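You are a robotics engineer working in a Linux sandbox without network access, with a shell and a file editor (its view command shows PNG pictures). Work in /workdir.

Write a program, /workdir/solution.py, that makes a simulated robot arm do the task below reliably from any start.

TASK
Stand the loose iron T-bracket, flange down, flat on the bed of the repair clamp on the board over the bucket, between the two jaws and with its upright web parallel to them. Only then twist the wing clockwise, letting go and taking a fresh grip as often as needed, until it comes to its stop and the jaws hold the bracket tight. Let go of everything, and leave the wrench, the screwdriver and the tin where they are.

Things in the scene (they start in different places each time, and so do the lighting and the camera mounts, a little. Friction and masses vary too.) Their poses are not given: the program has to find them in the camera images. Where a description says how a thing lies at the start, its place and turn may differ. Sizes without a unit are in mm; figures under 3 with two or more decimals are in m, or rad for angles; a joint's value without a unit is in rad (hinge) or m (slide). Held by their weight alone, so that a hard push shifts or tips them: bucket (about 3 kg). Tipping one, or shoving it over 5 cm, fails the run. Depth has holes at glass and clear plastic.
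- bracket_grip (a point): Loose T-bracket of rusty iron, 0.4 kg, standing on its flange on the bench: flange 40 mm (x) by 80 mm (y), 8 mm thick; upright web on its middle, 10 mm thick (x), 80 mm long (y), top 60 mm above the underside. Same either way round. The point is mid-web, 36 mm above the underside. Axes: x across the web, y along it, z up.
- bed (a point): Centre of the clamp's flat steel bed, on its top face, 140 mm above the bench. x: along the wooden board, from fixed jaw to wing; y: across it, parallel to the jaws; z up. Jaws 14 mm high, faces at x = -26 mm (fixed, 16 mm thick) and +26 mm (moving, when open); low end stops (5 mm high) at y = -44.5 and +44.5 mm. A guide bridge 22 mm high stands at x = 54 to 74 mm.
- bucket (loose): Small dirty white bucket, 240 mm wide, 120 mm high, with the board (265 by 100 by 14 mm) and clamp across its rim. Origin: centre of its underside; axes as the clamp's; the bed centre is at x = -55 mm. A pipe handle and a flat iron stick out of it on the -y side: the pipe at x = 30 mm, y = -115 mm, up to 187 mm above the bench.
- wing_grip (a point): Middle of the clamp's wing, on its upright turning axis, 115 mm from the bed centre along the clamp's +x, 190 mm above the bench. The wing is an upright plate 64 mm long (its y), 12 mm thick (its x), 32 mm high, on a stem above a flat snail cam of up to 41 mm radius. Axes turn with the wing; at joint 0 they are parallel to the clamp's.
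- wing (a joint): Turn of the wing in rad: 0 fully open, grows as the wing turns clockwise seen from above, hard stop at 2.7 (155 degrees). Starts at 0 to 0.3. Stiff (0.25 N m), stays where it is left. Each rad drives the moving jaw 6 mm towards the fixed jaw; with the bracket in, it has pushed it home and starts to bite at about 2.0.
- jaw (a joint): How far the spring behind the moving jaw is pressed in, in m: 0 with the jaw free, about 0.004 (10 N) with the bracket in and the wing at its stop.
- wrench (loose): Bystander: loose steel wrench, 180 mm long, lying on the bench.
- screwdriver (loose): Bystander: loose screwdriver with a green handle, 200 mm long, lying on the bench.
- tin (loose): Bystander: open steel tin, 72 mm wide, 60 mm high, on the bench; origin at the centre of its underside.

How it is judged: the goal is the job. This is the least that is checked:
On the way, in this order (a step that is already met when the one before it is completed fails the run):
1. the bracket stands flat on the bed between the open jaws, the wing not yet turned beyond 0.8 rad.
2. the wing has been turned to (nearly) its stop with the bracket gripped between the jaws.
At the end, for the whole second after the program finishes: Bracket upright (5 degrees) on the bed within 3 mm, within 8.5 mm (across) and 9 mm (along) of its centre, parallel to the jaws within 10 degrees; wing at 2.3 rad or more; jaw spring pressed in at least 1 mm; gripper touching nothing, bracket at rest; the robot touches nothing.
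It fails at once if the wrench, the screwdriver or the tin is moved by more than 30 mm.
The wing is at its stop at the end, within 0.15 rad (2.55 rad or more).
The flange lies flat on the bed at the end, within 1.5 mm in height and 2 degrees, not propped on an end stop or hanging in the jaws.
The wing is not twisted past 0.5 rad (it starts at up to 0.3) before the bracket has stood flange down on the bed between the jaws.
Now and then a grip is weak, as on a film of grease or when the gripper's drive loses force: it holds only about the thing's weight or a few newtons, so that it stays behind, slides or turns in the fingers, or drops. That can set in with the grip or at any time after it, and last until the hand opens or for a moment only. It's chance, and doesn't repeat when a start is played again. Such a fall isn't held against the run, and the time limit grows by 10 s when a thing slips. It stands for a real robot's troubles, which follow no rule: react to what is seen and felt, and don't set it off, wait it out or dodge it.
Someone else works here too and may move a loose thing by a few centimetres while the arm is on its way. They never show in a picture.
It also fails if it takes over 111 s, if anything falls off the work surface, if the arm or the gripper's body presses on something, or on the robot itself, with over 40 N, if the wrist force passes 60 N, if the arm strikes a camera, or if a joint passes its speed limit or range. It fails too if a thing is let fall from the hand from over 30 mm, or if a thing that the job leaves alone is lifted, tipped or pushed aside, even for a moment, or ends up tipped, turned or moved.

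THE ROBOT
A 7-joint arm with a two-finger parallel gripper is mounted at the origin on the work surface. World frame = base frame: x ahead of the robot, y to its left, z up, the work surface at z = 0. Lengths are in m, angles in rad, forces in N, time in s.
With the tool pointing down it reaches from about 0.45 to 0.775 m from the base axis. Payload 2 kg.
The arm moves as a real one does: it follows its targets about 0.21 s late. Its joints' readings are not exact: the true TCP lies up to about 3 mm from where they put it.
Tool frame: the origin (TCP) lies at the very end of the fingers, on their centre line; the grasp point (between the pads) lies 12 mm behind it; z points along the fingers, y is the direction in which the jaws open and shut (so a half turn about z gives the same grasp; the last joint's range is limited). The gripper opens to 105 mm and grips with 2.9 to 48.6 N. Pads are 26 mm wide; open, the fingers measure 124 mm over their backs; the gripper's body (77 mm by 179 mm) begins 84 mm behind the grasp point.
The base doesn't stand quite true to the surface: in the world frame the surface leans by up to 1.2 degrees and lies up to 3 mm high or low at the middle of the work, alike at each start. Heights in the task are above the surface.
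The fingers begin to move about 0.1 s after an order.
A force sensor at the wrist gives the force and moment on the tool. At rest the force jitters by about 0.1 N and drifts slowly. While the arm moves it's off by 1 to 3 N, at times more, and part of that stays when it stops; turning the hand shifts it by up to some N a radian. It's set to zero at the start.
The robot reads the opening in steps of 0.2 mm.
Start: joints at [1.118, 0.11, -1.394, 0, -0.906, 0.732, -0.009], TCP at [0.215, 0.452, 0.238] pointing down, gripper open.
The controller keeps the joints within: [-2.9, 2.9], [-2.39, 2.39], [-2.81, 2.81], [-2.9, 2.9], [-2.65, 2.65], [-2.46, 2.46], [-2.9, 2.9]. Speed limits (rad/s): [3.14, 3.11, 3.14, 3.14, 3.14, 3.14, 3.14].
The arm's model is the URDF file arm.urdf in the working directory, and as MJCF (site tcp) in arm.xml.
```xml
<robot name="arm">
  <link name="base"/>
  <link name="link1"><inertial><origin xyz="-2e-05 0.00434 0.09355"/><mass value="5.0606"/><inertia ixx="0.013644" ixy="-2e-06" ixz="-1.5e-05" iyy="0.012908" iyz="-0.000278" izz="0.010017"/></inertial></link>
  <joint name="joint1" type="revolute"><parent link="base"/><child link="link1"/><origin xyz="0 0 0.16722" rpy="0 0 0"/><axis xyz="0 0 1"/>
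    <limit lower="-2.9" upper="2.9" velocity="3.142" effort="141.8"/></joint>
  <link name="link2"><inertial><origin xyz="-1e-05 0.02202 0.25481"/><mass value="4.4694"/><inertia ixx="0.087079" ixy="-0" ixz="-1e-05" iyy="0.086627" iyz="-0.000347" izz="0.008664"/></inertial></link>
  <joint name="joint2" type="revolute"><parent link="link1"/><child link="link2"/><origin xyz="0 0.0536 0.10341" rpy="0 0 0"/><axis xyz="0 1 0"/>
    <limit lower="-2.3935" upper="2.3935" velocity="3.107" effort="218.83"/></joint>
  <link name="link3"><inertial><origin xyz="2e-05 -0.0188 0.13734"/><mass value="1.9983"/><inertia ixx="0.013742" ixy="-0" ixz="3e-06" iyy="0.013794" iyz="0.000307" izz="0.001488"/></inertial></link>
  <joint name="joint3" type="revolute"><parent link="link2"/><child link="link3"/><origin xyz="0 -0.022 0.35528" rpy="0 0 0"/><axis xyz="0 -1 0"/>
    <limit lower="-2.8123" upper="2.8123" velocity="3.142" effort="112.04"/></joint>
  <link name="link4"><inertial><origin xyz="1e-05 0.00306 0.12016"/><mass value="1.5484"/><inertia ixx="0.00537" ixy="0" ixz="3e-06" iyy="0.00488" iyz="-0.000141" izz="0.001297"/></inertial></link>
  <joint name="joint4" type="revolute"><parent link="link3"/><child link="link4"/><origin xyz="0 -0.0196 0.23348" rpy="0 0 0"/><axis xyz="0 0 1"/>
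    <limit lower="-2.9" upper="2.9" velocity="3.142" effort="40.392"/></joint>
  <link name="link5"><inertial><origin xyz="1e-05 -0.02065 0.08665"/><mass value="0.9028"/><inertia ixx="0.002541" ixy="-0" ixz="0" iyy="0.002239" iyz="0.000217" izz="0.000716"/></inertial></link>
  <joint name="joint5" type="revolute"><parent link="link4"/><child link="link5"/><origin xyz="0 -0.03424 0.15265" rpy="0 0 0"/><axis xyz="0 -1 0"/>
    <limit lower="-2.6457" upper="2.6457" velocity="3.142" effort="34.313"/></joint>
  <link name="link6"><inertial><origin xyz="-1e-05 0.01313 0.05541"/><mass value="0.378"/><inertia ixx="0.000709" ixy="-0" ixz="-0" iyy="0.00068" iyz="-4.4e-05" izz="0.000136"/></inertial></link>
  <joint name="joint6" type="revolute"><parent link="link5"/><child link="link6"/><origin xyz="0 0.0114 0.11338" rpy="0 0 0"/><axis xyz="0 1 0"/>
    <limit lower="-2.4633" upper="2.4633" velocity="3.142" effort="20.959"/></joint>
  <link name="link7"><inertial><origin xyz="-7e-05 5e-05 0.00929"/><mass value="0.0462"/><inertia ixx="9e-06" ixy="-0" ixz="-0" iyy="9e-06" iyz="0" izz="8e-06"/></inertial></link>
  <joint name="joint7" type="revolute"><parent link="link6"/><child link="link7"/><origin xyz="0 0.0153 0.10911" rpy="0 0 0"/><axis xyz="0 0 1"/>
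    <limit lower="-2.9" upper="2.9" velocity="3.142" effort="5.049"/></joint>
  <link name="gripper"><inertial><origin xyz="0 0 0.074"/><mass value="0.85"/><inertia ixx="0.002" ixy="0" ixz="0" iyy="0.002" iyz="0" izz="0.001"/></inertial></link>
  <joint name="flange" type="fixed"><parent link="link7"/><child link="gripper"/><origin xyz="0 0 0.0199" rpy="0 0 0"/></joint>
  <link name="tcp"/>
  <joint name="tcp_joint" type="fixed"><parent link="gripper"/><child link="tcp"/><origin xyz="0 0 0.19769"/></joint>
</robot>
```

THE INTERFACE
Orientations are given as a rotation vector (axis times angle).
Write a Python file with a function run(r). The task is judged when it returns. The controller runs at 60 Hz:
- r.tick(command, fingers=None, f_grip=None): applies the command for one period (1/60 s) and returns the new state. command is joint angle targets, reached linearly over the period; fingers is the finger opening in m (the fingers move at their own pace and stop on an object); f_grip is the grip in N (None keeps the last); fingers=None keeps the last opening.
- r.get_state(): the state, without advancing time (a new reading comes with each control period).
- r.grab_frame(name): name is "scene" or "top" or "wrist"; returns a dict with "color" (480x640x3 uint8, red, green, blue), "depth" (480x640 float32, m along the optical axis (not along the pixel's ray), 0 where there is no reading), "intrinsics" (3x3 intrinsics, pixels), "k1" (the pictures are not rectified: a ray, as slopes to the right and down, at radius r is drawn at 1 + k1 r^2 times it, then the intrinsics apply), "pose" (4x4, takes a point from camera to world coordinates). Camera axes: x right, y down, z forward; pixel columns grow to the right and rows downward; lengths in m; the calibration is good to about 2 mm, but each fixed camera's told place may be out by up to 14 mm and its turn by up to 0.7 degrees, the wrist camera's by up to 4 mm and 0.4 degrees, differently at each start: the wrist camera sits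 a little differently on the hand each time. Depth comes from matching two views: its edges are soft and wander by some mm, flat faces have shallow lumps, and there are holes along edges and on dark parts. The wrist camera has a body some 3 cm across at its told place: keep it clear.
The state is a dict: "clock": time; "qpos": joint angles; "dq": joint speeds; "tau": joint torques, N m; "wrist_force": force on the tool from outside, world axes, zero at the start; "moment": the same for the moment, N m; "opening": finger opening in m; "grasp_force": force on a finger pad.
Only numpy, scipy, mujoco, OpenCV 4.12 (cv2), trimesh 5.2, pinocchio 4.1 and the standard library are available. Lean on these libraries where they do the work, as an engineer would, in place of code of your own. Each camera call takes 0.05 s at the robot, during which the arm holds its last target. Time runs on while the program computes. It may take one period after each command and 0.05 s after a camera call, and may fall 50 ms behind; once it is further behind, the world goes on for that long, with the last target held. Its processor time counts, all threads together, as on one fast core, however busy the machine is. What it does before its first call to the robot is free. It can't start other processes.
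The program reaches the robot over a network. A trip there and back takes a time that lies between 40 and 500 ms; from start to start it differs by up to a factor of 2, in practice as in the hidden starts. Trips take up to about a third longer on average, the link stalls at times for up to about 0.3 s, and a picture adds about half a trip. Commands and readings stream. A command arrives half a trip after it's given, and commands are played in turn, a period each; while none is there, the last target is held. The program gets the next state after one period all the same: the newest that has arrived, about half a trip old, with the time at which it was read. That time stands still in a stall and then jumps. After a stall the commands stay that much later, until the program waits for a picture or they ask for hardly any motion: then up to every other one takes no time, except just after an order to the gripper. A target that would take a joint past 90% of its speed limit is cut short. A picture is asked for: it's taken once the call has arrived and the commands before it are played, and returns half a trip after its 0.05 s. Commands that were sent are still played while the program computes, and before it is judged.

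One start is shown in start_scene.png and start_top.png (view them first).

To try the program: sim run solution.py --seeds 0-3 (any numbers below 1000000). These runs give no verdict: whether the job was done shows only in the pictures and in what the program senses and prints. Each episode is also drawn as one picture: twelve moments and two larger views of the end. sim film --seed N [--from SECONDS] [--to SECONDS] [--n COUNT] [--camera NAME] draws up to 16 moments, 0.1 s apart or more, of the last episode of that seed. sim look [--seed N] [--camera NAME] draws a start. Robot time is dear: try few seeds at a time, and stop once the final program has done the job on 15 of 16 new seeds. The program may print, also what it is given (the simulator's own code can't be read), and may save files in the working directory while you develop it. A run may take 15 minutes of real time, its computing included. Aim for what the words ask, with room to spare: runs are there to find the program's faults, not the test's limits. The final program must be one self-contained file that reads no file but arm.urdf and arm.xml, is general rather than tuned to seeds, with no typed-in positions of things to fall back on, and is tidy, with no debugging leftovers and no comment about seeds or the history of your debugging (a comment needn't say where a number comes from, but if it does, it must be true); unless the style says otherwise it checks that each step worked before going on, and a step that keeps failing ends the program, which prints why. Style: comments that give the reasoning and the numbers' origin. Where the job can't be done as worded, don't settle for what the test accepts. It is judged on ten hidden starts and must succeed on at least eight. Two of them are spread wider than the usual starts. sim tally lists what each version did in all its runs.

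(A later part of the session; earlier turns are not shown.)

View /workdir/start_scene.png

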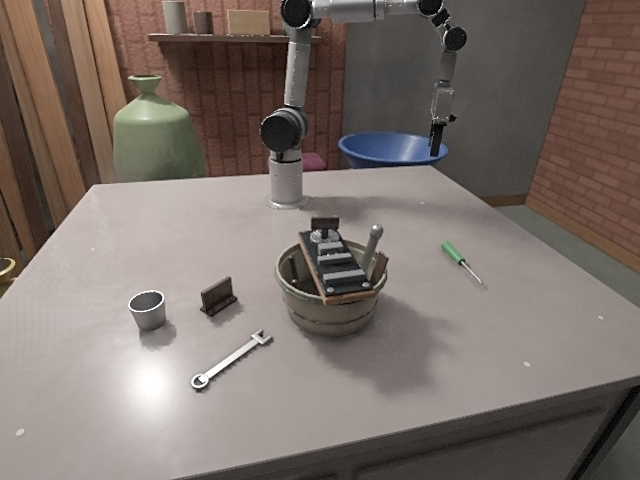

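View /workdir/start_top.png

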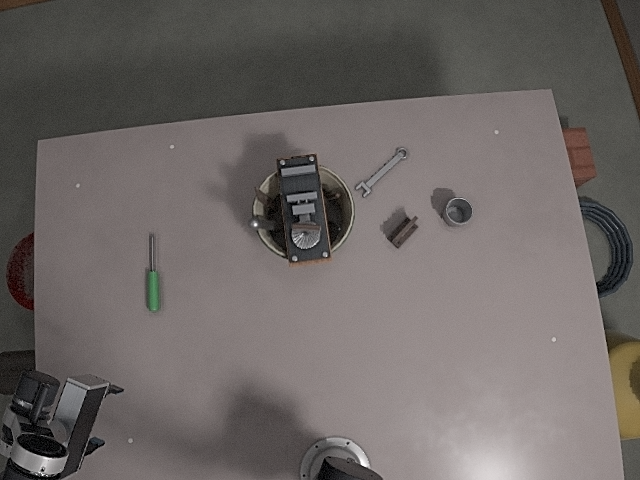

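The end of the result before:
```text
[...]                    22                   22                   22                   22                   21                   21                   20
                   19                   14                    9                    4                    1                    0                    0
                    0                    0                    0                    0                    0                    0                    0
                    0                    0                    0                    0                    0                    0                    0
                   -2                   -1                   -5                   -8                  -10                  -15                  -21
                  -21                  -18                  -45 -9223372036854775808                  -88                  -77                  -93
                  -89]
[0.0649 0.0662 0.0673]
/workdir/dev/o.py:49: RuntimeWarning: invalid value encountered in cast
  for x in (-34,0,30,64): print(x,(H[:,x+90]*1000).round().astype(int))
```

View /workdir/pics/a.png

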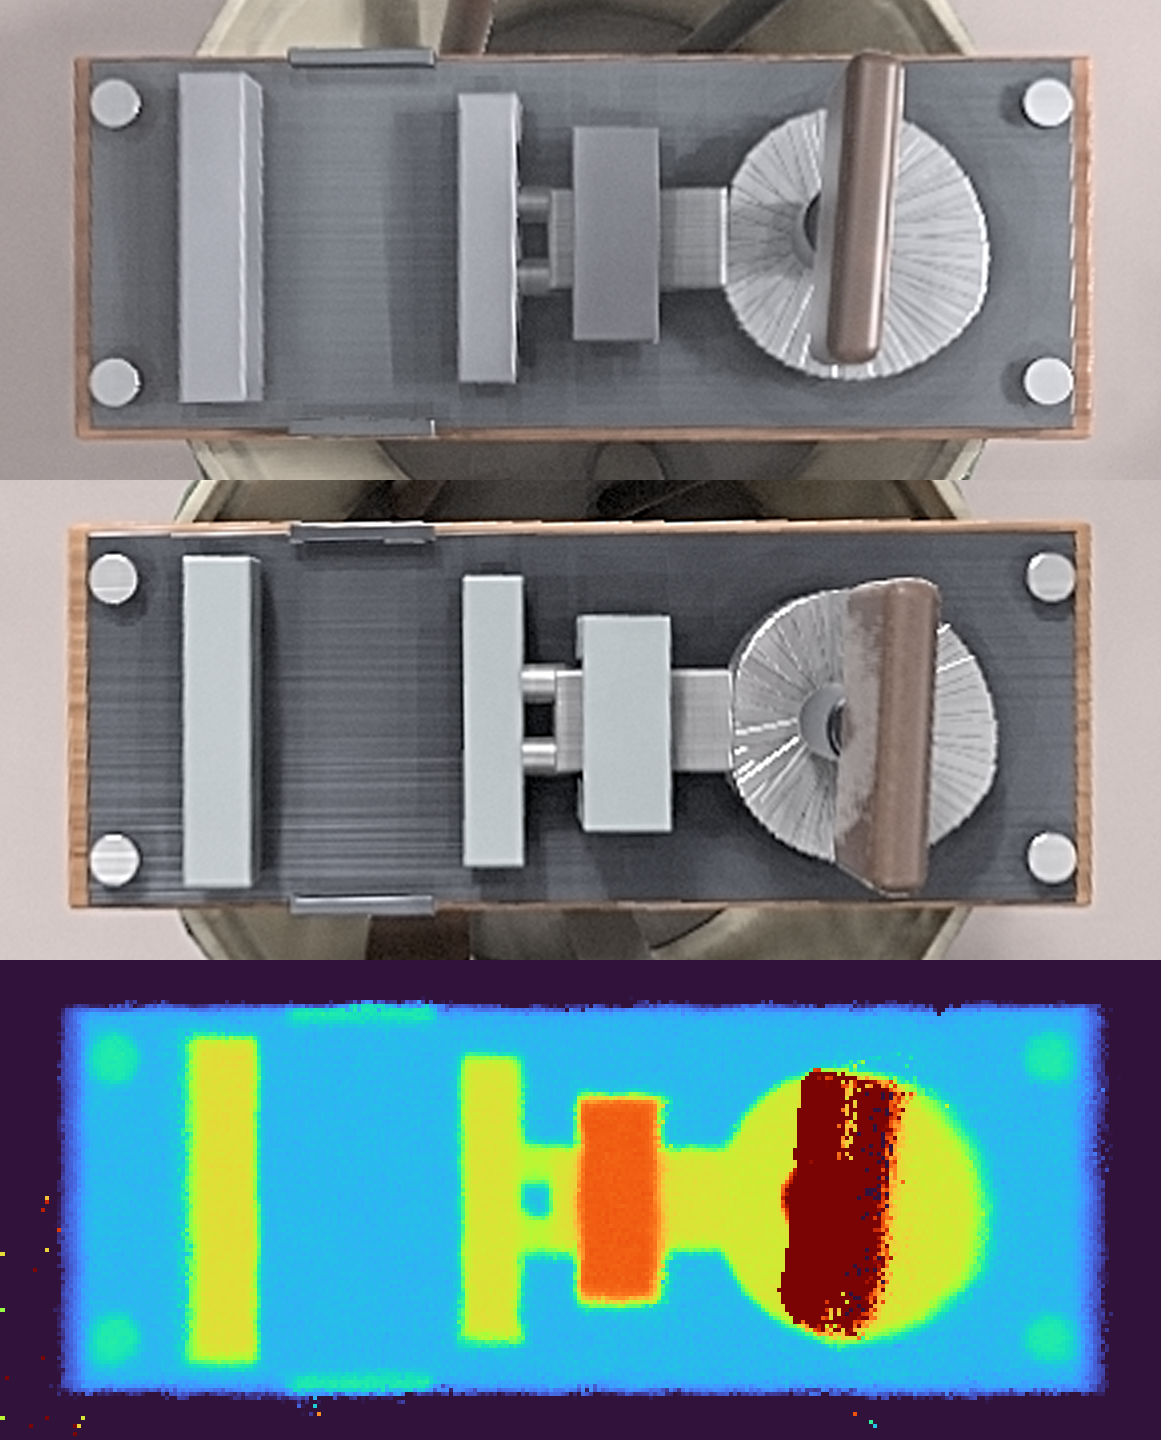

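```bash
cd /workdir; cat > solution.py <<'E'
"""Stand the T-bracket in the repair clamp and twist the wing to its stop."""
from collections import namedtuple

import cv2
import mujoco
import numpy as np
from scipy.interpolate import CubicSpline
from scipy.optimize import least_squares
from scipy.spatial.transform import Rotation
from scipy.special import expit

RATE = 60
WEB_TOP, WEB_THICK, BRACKET_LEN, FLANGE_THICK = 0.060, 0.010, 0.080, 0.008
BED_Z, BOARD_X = 0.140, 0.055
WING_X, WING_TOP, WING_LEN, WING_THICK, WING_STOP = 0.115, 0.066, 0.064, 0.012, 2.7
CLEAR_Z = 0.245
GRIP_Z = 0.022
WRIST_LIMIT = 2.8
OPEN = 0.105

Pose = namedtuple("Pose", "p yaw")


class Failure(Exception):
    """A step did not work; the message says why."""


def rot_z(a):
    return Rotation.from_rotvec([0, 0, a]).as_matrix()


def heading(a):
    return np.array([np.cos(a), np.sin(a), 0.0])


def wrap(a, period=2 * np.pi):
    return (a + period / 2) % period - period / 2


def transform(R=np.eye(3), p=(0, 0, 0)):
    T = np.eye(4)
    T[:3, :3], T[:3, 3] = R, p
    return T


def apply(T, points):
    return points @ T[:3, :3].T + T[:3, 3]


def local(pose, points):
    return (points - pose.p) @ rot_z(pose.yaw)


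def at_height(p, z):
    return np.array([p[0], p[1], z])


class Arm:
    def __init__(self, r):
        self.model = mujoco.MjModel.from_xml_path("arm.xml")
        self.data = mujoco.MjData(self.model)
        self.r = r
        self.state = r.get_state()
        self.q = np.array(self.state["qpos"])
        self.bench = np.eye(4)

    def fk(self, q):
        self.data.qpos[:] = q
        mujoco.mj_kinematics(self.model, self.data)
        site = self.data.site("tcp")
        return transform(site.xmat.reshape(3, 3), site.xpos)

    def tool(self):
        return np.linalg.inv(self.bench) @ self.fk(self.q)

    @property
    def pose(self):
        T = self.tool()
        guess = self.q[0] + np.pi - self.q[6]
        return Pose(T[:3, 3], guess + wrap(np.arctan2(T[1, 0], T[0, 0]) - guess))

    def ik(self, T, q):
        q, J = q.copy(), np.zeros((6, 7))
        for _ in range(60):
            now = self.fk(q)
            mujoco.mj_comPos(self.model, self.data)
            mujoco.mj_jacSite(self.model, self.data, J[:3], J[3:], 0)
            error = np.r_[T[:3, 3] - now[:3, 3], Rotation.from_matrix(T[:3, :3] @ now[:3, :3].T).as_rotvec()]
            row = np.array([0, 0, -0.65, 0, 1, 0, 0])
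            A, error = np.vstack([J, row]), np.r_[error, -row @ q]
            if np.abs(error).max() < 2e-5:
                if np.any(np.abs(q) > self.model.jnt_range[:, 1] - 0.03):
                    break
                return q
            step = np.linalg.solve(A.T @ A + 1e-6 * np.eye(7), A.T @ error)
            q += step * min(1, 0.3 / np.abs(step).max())
        raise Failure(f"the hand cannot reach {T[:3, 3].round(3)}")

    def tick(self, **fingers):
        self.state = self.r.tick(self.q, **fingers)

    def hold(self, seconds):
        for _ in range(round(seconds * RATE)):
            self.tick()

    def move(self, p, yaw=None, speed=0.45, spin=2.2, stop=None, steady=False):
        start = self.pose
        yaw = start.yaw if yaw is None else yaw
        length, turn = np.linalg.norm(p - start.p), yaw - start.yaw
        knots = np.linspace(0, 1, 3 + int(length / 0.03 + abs(turn) / 0.3))
        path = [self.q]
        for s in knots[1:]:
            T = transform(rot_z(start.yaw + s * turn) @ np.diag([1, -1, -1]), start.p + s * (p - start.p))
            path.append(self.ik(self.bench @ T, path[-1]))
        spline = CubicSpline(knots, path)
        seconds = max(length / speed, abs(turn) / spin, np.abs(spline(knots, 1)).max() / 2.3)
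        if not steady:
            seconds = max(1.875 * seconds, np.sqrt(5.8 * length / 1.5), 0.25)
        u = np.linspace(0, 1, int(seconds * RATE) + 2)[1:]
        for q in spline(u if steady else u**3 * (10 - 15 * u + 6 * u**2)):
            self.q = q
            self.tick()
            if stop and stop(self.state):
                return True
        return False

    def settle(self):
        for _ in range(2 * RATE):
            self.tick()
            if np.abs(self.state["qpos"] - self.q).max() < 0.001 and np.abs(self.state["dq"]).max() < 0.015:
                break

    def mean(self, key):
        values = []
        for _ in range(6):
            self.tick()
            values.append(self.state[key])
        return np.mean(values, axis=0)

    def fingers(self, opening, force=None):
        self.tick(fingers=opening, f_grip=force)
        first, history = self.state["opening"], []
        for _ in range(3 * RATE):
            self.tick()
            now = self.state["opening"]
            history.append((self.state["clock"], now))
            earlier = [o for t, o in history if t < self.state["clock"] - 0.15]
            if abs(now - opening) < 0.001 or (abs(now - first) > 0.002 and earlier and abs(earlier[-1] - now) < 3e-4):
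                break
        return self.state["opening"]

    def yaws(self, p, yaw, reserve=0.0):
        """The hand yaws equal to `yaw` but for half turns that joint 7 can reach at p, nearest first."""
        centre = np.arctan2(p[1], p[0]) + np.pi
        options = centre + wrap(yaw - centre, np.pi) + np.pi * np.array([-1, 0, 1])
        options = [y for y in options if abs(centre - y) < WRIST_LIMIT]
        return sorted(options, key=lambda y: (centre - y + reserve > WRIST_LIMIT) * (10 + centre - y)
                      + abs(centre - y - self.q[6]) * 0.1)


class View:
    """One picture as a point cloud in the bench frame."""
    rays = {}

    def __init__(self, frame, name, camera):
        if name not in self.rays:
            pixels = np.mgrid[:480, :640][::-1].reshape(2, -1).T.astype(np.float32)
            slopes = cv2.undistortPoints(pixels[:, None], frame["intrinsics"], np.array([frame["k1"], 0, 0, 0]))
            self.rays[name] = np.dstack([slopes.reshape(480, 640, 2), np.ones((480, 640), np.float32)])
        self.colour = frame["color"]
        self.camera = camera
        self.xyz = apply(camera.astype(np.float32), self.rays[name] * frame["depth"][..., None])
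        self.valid = frame["depth"] > 0
        self.tool = None

    def hide(self, mask):
        self.valid = self.valid & ~cv2.dilate((mask & self.valid).astype(np.uint8), np.ones((13, 13))).astype(bool)

    def points(self, stride=1):
        return self.xyz[::stride, ::stride][self.valid[::stride, ::stride]].astype(float)


def fit_plane(points):
    A, keep = np.c_[points[:, :2], np.ones(len(points))], np.ones(len(points), bool)
    for _ in range(6):
        c = np.linalg.lstsq(A[keep], points[keep, 2], rcond=None)[0]
        error = np.abs(points[:, 2] - A @ c)
        keep = error < 4 * np.median(error[keep])
    return c


def fit_bench(view):
    points = view.points(4)
    return fit_plane(points[(np.abs(points[:, 2]) < 0.04) & (np.hypot(points[:, 0], points[:, 1]) < 0.95)])


def blobs(mask, min_pixels):
    count, labels, stats, _ = cv2.connectedComponentsWithStats(mask.astype(np.uint8))
    areas = stats[:, cv2.CC_STAT_AREA]
    return [labels == i for i in np.argsort(-areas) if i and areas[i] >= min_pixels]


def long_axis(points):
    axis = np.linalg.eigh(np.cov(points[:, :2].T))[1][:, 1]
    return np.arctan2(axis[1], axis[0])


def survey(view):
    plane = fit_bench(view)
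    xy = view.xyz[..., :2]
    height = view.xyz[..., 2] - xy @ plane[:2] - plane[2]
    reach = np.linalg.norm(xy, axis=-1)
    work = view.valid & (reach > 0.25) & (reach < 0.95)
    high = cv2.morphologyEx((work & (height > 0.125) & (height < 0.22)).astype(np.uint8), cv2.MORPH_CLOSE, np.ones((5, 5)))
    boards = blobs(cv2.morphologyEx(high, cv2.MORPH_OPEN, cv2.getStructuringElement(cv2.MORPH_ELLIPSE, (25, 25))), 1500)
    if not boards:
        raise Failure("the top camera does not see the clamp's board")
    board = boards[0] & view.valid
    centre, yaw = at_height(xy[board].mean(0), BED_Z), long_axis(xy[board])
    wing = xy[board & (height > np.percentile(height[board], 96))]
    if np.median((wing - centre[:2]) @ heading(yaw)[:2]) < 0:
        yaw += np.pi
    clamp = Pose(centre - BOARD_X * heading(yaw), yaw)

    colour = cv2.blur(view.colour, (3, 3)).astype(float) + 1
    grey = colour.mean(-1)
    raised = work & (height > 0.014) & (height < 0.1) & (np.linalg.norm(xy - centre[:2], axis=-1) > 0.15)
    bench = np.median(colour[work], axis=0)
    rust = (colour[..., 0] / colour[..., 1] > 1.04 * bench[0] / bench[1]) & (grey < 0.8 * bench.mean())
    found = blobs(cv2.morphologyEx(raised.astype(np.uint8), cv2.MORPH_CLOSE, np.ones((5, 5))), 40)
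    found = sorted((b & raised for b in found), key=lambda b: -(b & rust).sum())
    return clamp, [Pose(at_height(xy[b].mean(0), 0), long_axis(xy[b]) + np.pi / 2) for b in found[:3]]


def clamp_relief(x, y, blur):
    def box(x0, x1, half_y):
        return expit((x - x0) / blur) * expit((x1 - x) / blur) * expit((half_y - np.abs(y)) / blur)
    return 0.020 * (box(-0.0775, 0.1875, 0.050) - 1) + 0.014 * box(-0.042, -0.026, 0.041) + 0.022 * box(0.054, 0.074, 0.025)


def fit_clamp(view, guess):
    points = view.points(2)
    plane = fit_bench(view)
    slope = (points[:, :2] - guess.p[:2]) @ plane[:2]
    seen = local(guess, points)
    seen[:, 2] -= slope
    near = (np.abs(seen[:, 0] - BOARD_X) < 0.21) & (np.abs(seen[:, 1]) < 0.13) & (seen[:, 2] < 0.04)
    seen = seen[near]
    level = seen[np.abs(seen[:, 2]) < 0.025, 2]
    if len(level) < 500:
        raise Failure("the wrist camera does not see the clamp")
    counts, edges = np.histogram(level, 25, (-0.025, 0.025))
    z = np.median(level[np.abs(level - edges[counts.argmax()] - 0.001) < 0.003])
    seen[:, 2] -= z
    eye = local(guess, view.camera[:3, 3]) - [0, 0, z]
    low = seen[:, 2] < -0.005
    seen[low, :2] = eye[:2] + (seen[low, :2] - eye[:2]) * ((eye[2] + 0.005) / (eye[2] - seen[low, 2:]))
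    seen[:, 2] = np.maximum(seen[:, 2], -0.020)

    def misfit(x, points, blur):
        q = local(Pose(at_height(x, 0), x[2]), points)
        return clamp_relief(q[:, 0], q[:, 1], blur) - q[:, 2]

    x = np.zeros(3)
    for blur, stride in ((0.010, 9), (0.003, 5), (0.0008, 1)):
        x = least_squares(misfit, x, args=(seen[::stride], blur), loss="soft_l1", f_scale=0.003,
                          x_scale=[1, 1, 10], ftol=1e-5, max_nfev=25).x
    q = local(Pose(at_height(x, 0), x[2]), seen)
    jaw = q[(np.abs(q[:, 0] + 0.034) < 0.005) & (np.abs(q[:, 1]) < 0.035), 2]
    if len(jaw) < 30 or abs(np.median(jaw) - 0.014) > 0.003:
        raise Failure("the clamp's fixed jaw is not where the fit puts it")
    shift = rot_z(guess.yaw) @ at_height(x, z)
    return Pose(guess.p + shift + [0, 0, shift[:2] @ plane[:2]], guess.yaw + x[2])


Ridge = namedtuple("Ridge", "top yaw length width pitch")


def fit_ridge(points):
    """The top edge of an upright plate; yaw is that of its normal."""
    top = points[points[:, 2] > np.percentile(points[:, 2], 90) - 0.012]
    for _ in range(3):
        centre, yaw = top.mean(0), long_axis(top) - np.pi / 2
        q = local(Pose(centre, yaw), top)
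        pitch = np.polyfit(q[:, 1], q[:, 2], 1)[0]
        q = local(Pose(centre, yaw), points)
        rise = q[:, 2] - pitch * q[:, 1]
        level = np.percentile(rise[rise > -0.005], 65)
        top = points[rise > level - 0.004]
    q = q[rise > level - 0.004]
    low, high = np.percentile(q[:, :2], [1, 99], axis=0)
    middle = centre + rot_z(yaw) @ [np.median(q[:, 0]), (low[1] + high[1]) / 2, level]
    return Ridge(middle, yaw, high[1] - low[1], high[0] - low[0], pitch)


def wing_angle(view, clamp):
    q = local(clamp, view.points())
    q = q[(np.hypot(q[:, 0] - WING_X, q[:, 1]) < 0.04) & (np.abs(q[:, 2] - WING_TOP) < 0.015)]
    if len(q) < 200:
        raise Failure("the wrist camera does not see the wing")
    return WING_STOP / 2 + wrap(-fit_ridge(q).yaw - WING_STOP / 2, np.pi)


def find_web(view, near, floor):
    z = view.xyz[..., 2] - floor
    close = np.linalg.norm(view.xyz[..., :2] - near[:2], axis=-1) < 0.15
    mask = view.valid & close & (z > 0.040) & (z < 0.085)
    for blob in blobs(cv2.morphologyEx(mask.astype(np.uint8), cv2.MORPH_CLOSE, np.ones((5, 5))), 200):
        ridge = fit_ridge(view.xyz[blob & mask].astype(float))
        if abs(ridge.length - 0.076) < 0.007 and ridge.width < 0.015:
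            return ridge
    return None


class Job:
    def __init__(self, r):
        self.r = r
        self.arm = Arm(r)
        self.mount = np.linalg.inv(self.arm.fk(self.arm.q)) @ r.grab_frame("wrist")["pose"]
        self.correction = np.eye(4)
        self.clamp = None

    def say(self, text):
        print(f"{self.arm.state['clock']:5.1f} s  {text}")

    def look(self):
        self.arm.hold(0.35)
        frame = self.r.grab_frame("wrist")
        tool = np.linalg.inv(self.arm.bench) @ frame["pose"] @ np.linalg.inv(self.mount)
        view = View(frame, "wrist", tool @ self.correction @ self.mount)
        view.tool = tool
        q = apply(np.linalg.inv(tool).astype(np.float32), view.xyz)
        view.hide((q[..., 2] < -0.075) | ((q[..., 2] < 0.006) & (np.abs(q[..., 0]) < 0.022)))
        return view

    def travel(self, p, yaw):
        arm = self.arm
        z = max(CLEAR_Z, p[2])
        if arm.pose.p[2] < CLEAR_Z - 0.01:
            arm.move(at_height(arm.pose.p, CLEAR_Z))
        arm.move(at_height(p, z), yaw)
        if p[2] < z:
            arm.move(p)

    def view_clamp(self, yaw=None, reserve=0.0):
        centre = self.clamp.p + BOARD_X * heading(self.clamp.yaw)
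        if yaw is None:
            yaw = self.arm.yaws(centre, self.clamp.yaw + np.pi / 2, reserve)[0]
        self.travel(at_height(centre + 0.07 * heading(yaw), 0.26), yaw)
        view = self.look()
        self.clamp = fit_clamp(view, self.clamp)
        return view

    def calibrate(self):
        arm = self.arm

        def sight(yaw=None):
            view = self.view_clamp(yaw)
            a, b, _ = fit_bench(view)
            return view.tool, self.clamp.p + BOARD_X * heading(self.clamp.yaw), np.array([-a, -b, 1])

        sights = [sight()]
        yaws = [arm.pose.yaw]
        yaws.append(yaws[0] + np.sign(arm.q[6]) * min(np.pi, abs(arm.q[6]) + WRIST_LIMIT - 0.2))
        for i in range(1, 6):
            sights.append(sight(yaws[i % 2]))
            if i > 1 and np.linalg.norm(sights[-1][1] - sights[-3][1]) < 0.002:
                break
        else:
            raise Failure("the clamp is not seen in the same place twice")

        def correction(x):
            return transform(Rotation.from_rotvec([x[0], x[1], 0]).as_matrix(), [x[2], x[3], 0])

        def corrected(x, tool, centre, normal):
            T = tool @ correction(x) @ np.linalg.inv(tool)
            return np.r_[apply(T, centre), T[:3, :3] @ normal]

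        x = least_squares(lambda x: corrected(x, *sights[-1]) - corrected(x, *sights[-2]), np.zeros(4), gtol=1e-12).x
        self.say(f"wrist camera is out by {(x[2:] * 1000).round(1)} mm, {np.degrees(x[:2]).round(2)} degrees")
        if np.linalg.norm(x[2:]) > 0.012:
            raise Failure("the wrist camera's calibration is implausible")
        self.correction = correction(x)
        centre, normal = np.split(corrected(x, *sights[-1]), 2)
        R = Rotation.from_rotvec(np.cross([0, 0, 1], normal)).as_matrix()
        arm.bench = transform(R, centre - R @ at_height(centre, BED_Z))
        self.clamp = Pose(at_height(centre, BED_Z) - BOARD_X * heading(self.clamp.yaw), self.clamp.yaw)
        self.say(f"normal {normal.round(4)} centre {centre.round(4)} clamp yaw {self.clamp.yaw:.2f}")

    def pick(self, guess):
        arm = self.arm
        yaw = arm.yaws(guess.p, guess.yaw + np.pi / 2)[0]
        self.travel(at_height(guess.p + 0.07 * heading(yaw), CLEAR_Z), yaw)
        arm.tick(fingers=0.06)
        web = find_web(self.look(), guess.p, 0)
        self.say(web)
        for _ in range(4):
            yaw = arm.yaws(web.top, web.yaw + np.pi / 2)[0]
            arm.move(web.top + 0.055 * heading(yaw) + [0, 0, 0.03], yaw)
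            old, web = web, find_web(self.look(), web.top, 0)
            self.say(web)
            if np.linalg.norm(old.top - web.top) < 0.008:
                break
        yaw = arm.yaws(web.top, web.yaw + np.pi / 2)[0]
        arm.move(web.top + [0, 0, 0.015], yaw)
        arm.move(web.top + [0, 0, GRIP_Z - WEB_TOP], speed=0.12)
        self.look()
        empty = arm.mean("wrist_force")
        self.say(arm.fingers(0, 25))
        self.look()
        arm.move(arm.pose.p + [0, 0, 0.02], speed=0.1)
        self.look()
        self.say(arm.mean("wrist_force") - empty)

    def place(self):
        arm = self.arm
        yaw = arm.yaws(self.clamp.p, self.clamp.yaw + np.pi / 2, WING_STOP + 0.1)[0]
        self.travel(at_height(self.clamp.p, CLEAR_Z), yaw)
        view = self.look()
        q = apply(np.linalg.inv(view.tool), view.xyz)
        view.hide((q[..., 2] < 0.06) & (np.abs(q[..., 1]) < 0.025) & (np.abs(q[..., 0]) < 0.06))
        old, self.clamp = self.clamp, fit_clamp(view, self.clamp)
        self.say(f"{local(old, self.clamp.p)} {self.clamp.yaw - old.yaw}")
        yaw = arm.yaws(self.clamp.p, self.clamp.yaw + np.pi / 2)[0]
        arm.move(self.clamp.p + [0, 0, GRIP_Z + 0.02], yaw)
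        arm.settle()
        free = arm.mean("wrist_force")[2]
        touch = lambda s: s["wrist_force"][2] - free > 3
        arm.move(self.clamp.p + [0, 0, GRIP_Z + 0.003], speed=0.03, stop=touch)
        self.say(arm.move(self.clamp.p + [0, 0, GRIP_Z - 0.005], speed=0.003, stop=touch, steady=True))
        arm.settle()
        self.say(f"{local(self.clamp, arm.pose.p)} {arm.mean('wrist_force')[2] - free}")
        arm.fingers(0.026)

    def twist(self, angle):
        arm = self.arm
        axis = self.clamp.p + WING_X * heading(self.clamp.yaw)
        yaw = arm.yaws(axis, self.clamp.yaw - angle + np.pi / 2, WING_STOP + 0.1 - angle)[0]
        arm.tick(fingers=0.04)
        self.travel(at_height(axis, CLEAR_Z), yaw)
        arm.move(axis + [0, 0, WING_TOP - 0.026], speed=0.15)
        arm.settle()
        self.say(arm.fingers(0, 25))
        p = arm.pose.p
        arm.move(p, yaw - (WING_STOP - 0.12 - angle), spin=1.2)
        arm.settle()
        base = arm.mean("moment")[2]
        self.say(arm.move(p, yaw - (WING_STOP + 0.1 - angle), spin=0.08, steady=True, stop=lambda s: s["moment"][2] - base > 0.2))
        arm.settle()
        self.say(f"{angle + yaw - arm.pose.yaw}")
        arm.fingers(0.04)

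    def inspect(self):
        view = self.view_clamp()
        web = find_web(view, self.clamp.p, self.clamp.p[2])
        angle = wing_angle(view, self.clamp)
        self.say(f"{self.clamp} wing {angle:.3f}")
        if web:
            self.say(f"{local(self.clamp, web.top)} {wrap(web.yaw - self.clamp.yaw, np.pi):.3f} {web[2:]}")
        return angle

    def run(self):
        frame = self.r.grab_frame("top")
        self.clamp, guesses = survey(View(frame, "top", frame["pose"]))
        self.calibrate()
        self.pick(guesses[0])
        self.place()
        self.twist(self.inspect())
        self.inspect()


def run(r):
    try:
        Job(r).run()
    except Failure as failure:
        print("Giving up:", failure)
E
cat > dev/tail.py <<'E'

import pickle as _pk, time as _t, traceback as _tb
np.set_printoptions(precision=4,suppress=True,linewidth=160)
_run=run
class _Log:
    def __init__(s,r): s.r=r;s.T=[];s.F=[]
    def get_state(s): return s.r.get_state()
    def tick(s,q,**k):
        st=s.r.tick(q,**k);s.T.append((np.array(q),k,st));return st
    def grab_frame(s,n):
        f=s.r.grab_frame(n);j=_J[0] if _J else None
        s.F.append((n,len(s.T),f,None if j is None or not hasattr(j,'clamp') else dict(bench=j.arm.bench,corr=j.correction,mount=j.mount,clamp=j.clamp and tuple(j.clamp))));return f
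_J=[]
_init=Job.__init__
def _i(self,r): _J[:]=[self];_init(self,r)
Job.__init__=_i
def run(r):
    L=_Log(r)
    try: _run(L)
    except Exception: print(_tb.format_exc())
    n='data/log_%d.pkl'%(_t.time_ns()//1000%10**11);print(n)
    _pk.dump((L.T,L.F),open(n,'wb'))
E
cat > dev/go.sh <<'E'
cat solution.py $2 dev/tail.py > dev/logged.py; sim run dev/logged.py --seeds $1
E
cat > dev/off.py <<'E'
import sys;sys.path.insert(0,'.')
from solution import *
import pickle,glob,time
np.set_printoptions(precision=4,suppress=True,linewidth=160)
for p in sorted(glob.glob('data/cap*')):
    f=pickle.load(open(p,'rb'))['top'];t=time.time();print(*survey(View(f,'top',f['pose'])),time.time()-t)
for p in sorted(glob.glob('data/w_*')):
    d=pickle.load(open(p,'rb'));c,g=survey(View(d['top'],'top',d['top']['pose']))
    for i,f in enumerate(d['v']):
        v=View(f,'wrist',f['pose']);v.hide(f['depth']<.2 if i<4 else f['depth']<.1);t=time.time()
        if i<3: k=fit_clamp(v,c);print(k,wing_angle(v,k),time.time()-t)
        else: print(find_web(v,g[0].p,0))
E
python dev/off.py
```

```text
Pose(p=array([0.6075, 0.239 , 0.14  ]), yaw=np.float64(-2.7735724760903038)) [Pose(p=array([ 0.4672, -0.3221,  0.    ]), yaw=np.float64(3.9538987379515964)), Pose(p=array([0.6833, 0.2916, 0.    ]), yaw=np.float64(3.7263043099781656)), Pose(p=array([ 0.6173, -0.4209,  0.    ]), yaw=np.float64(3.2677102044014514))] 0.18361473083496094
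Pose(p=array([0.5054, 0.155 , 0.14  ]), yaw=np.float64(2.832990441551571)) [Pose(p=array([ 0.4649, -0.1506,  0.    ]), yaw=np.float64(2.4047352427393465)), Pose(p=array([0.6193, 0.1875, 0.    ]), yaw=np.float64(3.6036232425609445)), Pose(p=array([ 0.7032, -0.4229,  0.    ]), yaw=np.float64(4.054751731043438))] 0.0996391773223877
Pose(p=array([0.6069, 0.0363, 0.14  ]), yaw=np.float64(-3.0831146068803714)) [Pose(p=array([ 0.4355, -0.2244,  0.    ]), yaw=np.float64(2.903881436186508)), Pose(p=array([ 0.6168, -0.4659,  0.    ]), yaw=np.float64(3.78527241584374)), Pose(p=array([ 0.7164, -0.0045,  0.    ]), yaw=np.float64(2.5073573062456593))] 0.09976887702941895
Pose(p=array([0.6487, 0.0861, 0.14  ]), yaw=np.float64(2.738774761323543)) [Pose(p=array([ 0.5011, -0.1221,  0.    ]), yaw=np.float64(3.5434874776881333)), Pose(p=array([0.7382, 0.1986, 0.    ]), yaw=np.float64(3.6860325738898245)), Pose(p=array([ 0.6518, -0.4712,  0.    ]), yaw=np.float64(3.8027214443624553))] 0.09760499000549316
Pose(p=array([0.5691, 0.1846, 0.14  ]), yaw=np.float64(2.9715335159264913)) [Pose(p=array([ 0.4359, -0.3033,  0.    ]), yaw=np.float64(3.670093665069467)), Pose(p=array([0.6826, 0.1637, 0.    ]), yaw=np.float64(2.893132526584468)), Pose(p=array([0.6502, 0.287 , 0.    ]), yaw=np.float64(3.7270109196996977))] 0.10319805145263672
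Pose(p=array([0.576 , 0.0137, 0.14  ]), yaw=np.float64(2.7963737836644786)) [Pose(p=array([ 0.4856, -0.2839,  0.    ]), yaw=np.float64(2.4276626051794032)), Pose(p=array([0.6897, 0.0389, 0.    ]), yaw=np.float64(3.4582398627394784)), Pose(p=array([ 0.6633, -0.3972,  0.    ]), yaw=np.float64(4.010307561244564))] 0.10142278671264648
Pose(p=array([0.6194, 0.2195, 0.1456]), yaw=np.float64(-2.78307549703132)) 0.09033098346575197 0.21612286567687988
Pose(p=array([0.6218, 0.2267, 0.146 ]), yaw=np.float64(-2.7846618015563425)) 0.07137583591654684 0.22156667709350586
Pose(p=array([0.622 , 0.2269, 0.1456]), yaw=np.float64(-2.7854463729331673)) 0.08282578730985857 0.12185907363891602
Ridge(top=array([ 0.4749, -0.3309,  0.068 ]), yaw=np.float64(0.815338560922239), length=np.float64(0.07380730714638517), width=np.float64(0.00826110112012289), pitch=np.float64(-0.015502438500690373))
Ridge(top=array([ 0.475 , -0.3311,  0.0673]), yaw=np.float64(0.8104131653397402), length=np.float64(0.07536822147754378), width=np.float64(0.00916633003454554), pitch=np.float64(-0.011882919546910502))
None
Pose(p=array([0.5006, 0.1483, 0.1422]), yaw=np.float64(2.8125918348190293)) 0.04761293472410366 0.17916655540466309
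Pose(p=array([0.5001, 0.157 , 0.142 ]), yaw=np.float64(2.8066126389450106)) 0.05111549616420996 0.1512317657470703
Pose(p=array([0.5004, 0.1574, 0.142 ]), yaw=np.float64(2.805163950876141)) 0.041226877043003096 0.1207726001739502
Ridge(top=array([ 0.4515, -0.1558,  0.063 ]), yaw=np.float64(-0.6560520183078767), length=np.float64(0.0748897892919288), width=np.float64(0.007210369249302415), pitch=np.float64(0.00880376352201803))
Ridge(top=array([ 0.4675, -0.1642,  0.0638]), yaw=np.float64(-0.6589224620588732), length=np.float64(0.07630438875784282), width=np.float64(0.008858909605321139), pitch=np.float64(0.002024196268725651))
None
Pose(p=array([0.6444, 0.0882, 0.1465]), yaw=np.float64(2.754417320582396)) 0.1270260243554422 0.1658039093017578
Pose(p=array([0.6457, 0.095 , 0.1472]), yaw=np.float64(2.7511200269020577)) 0.11259040905873174 0.14496874809265137
Pose(p=array([0.6455, 0.0949, 0.1467]), yaw=np.float64(2.7509421725090175)) 0.1294442060444172 0.12230587005615234
Ridge(top=array([ 0.491 , -0.1157,  0.066 ]), yaw=np.float64(0.3951315369787416), length=np.float64(0.07135165912206393), width=np.float64(0.009076602727571291), pitch=np.float64(-0.0076752944850523655))
Ridge(top=array([ 0.4907, -0.1158,  0.066 ]), yaw=np.float64(0.3919072815798508), length=np.float64(0.0748006283052069), width=np.float64(0.009275519646700665), pitch=np.float64(-0.012950127397796428))
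None
```

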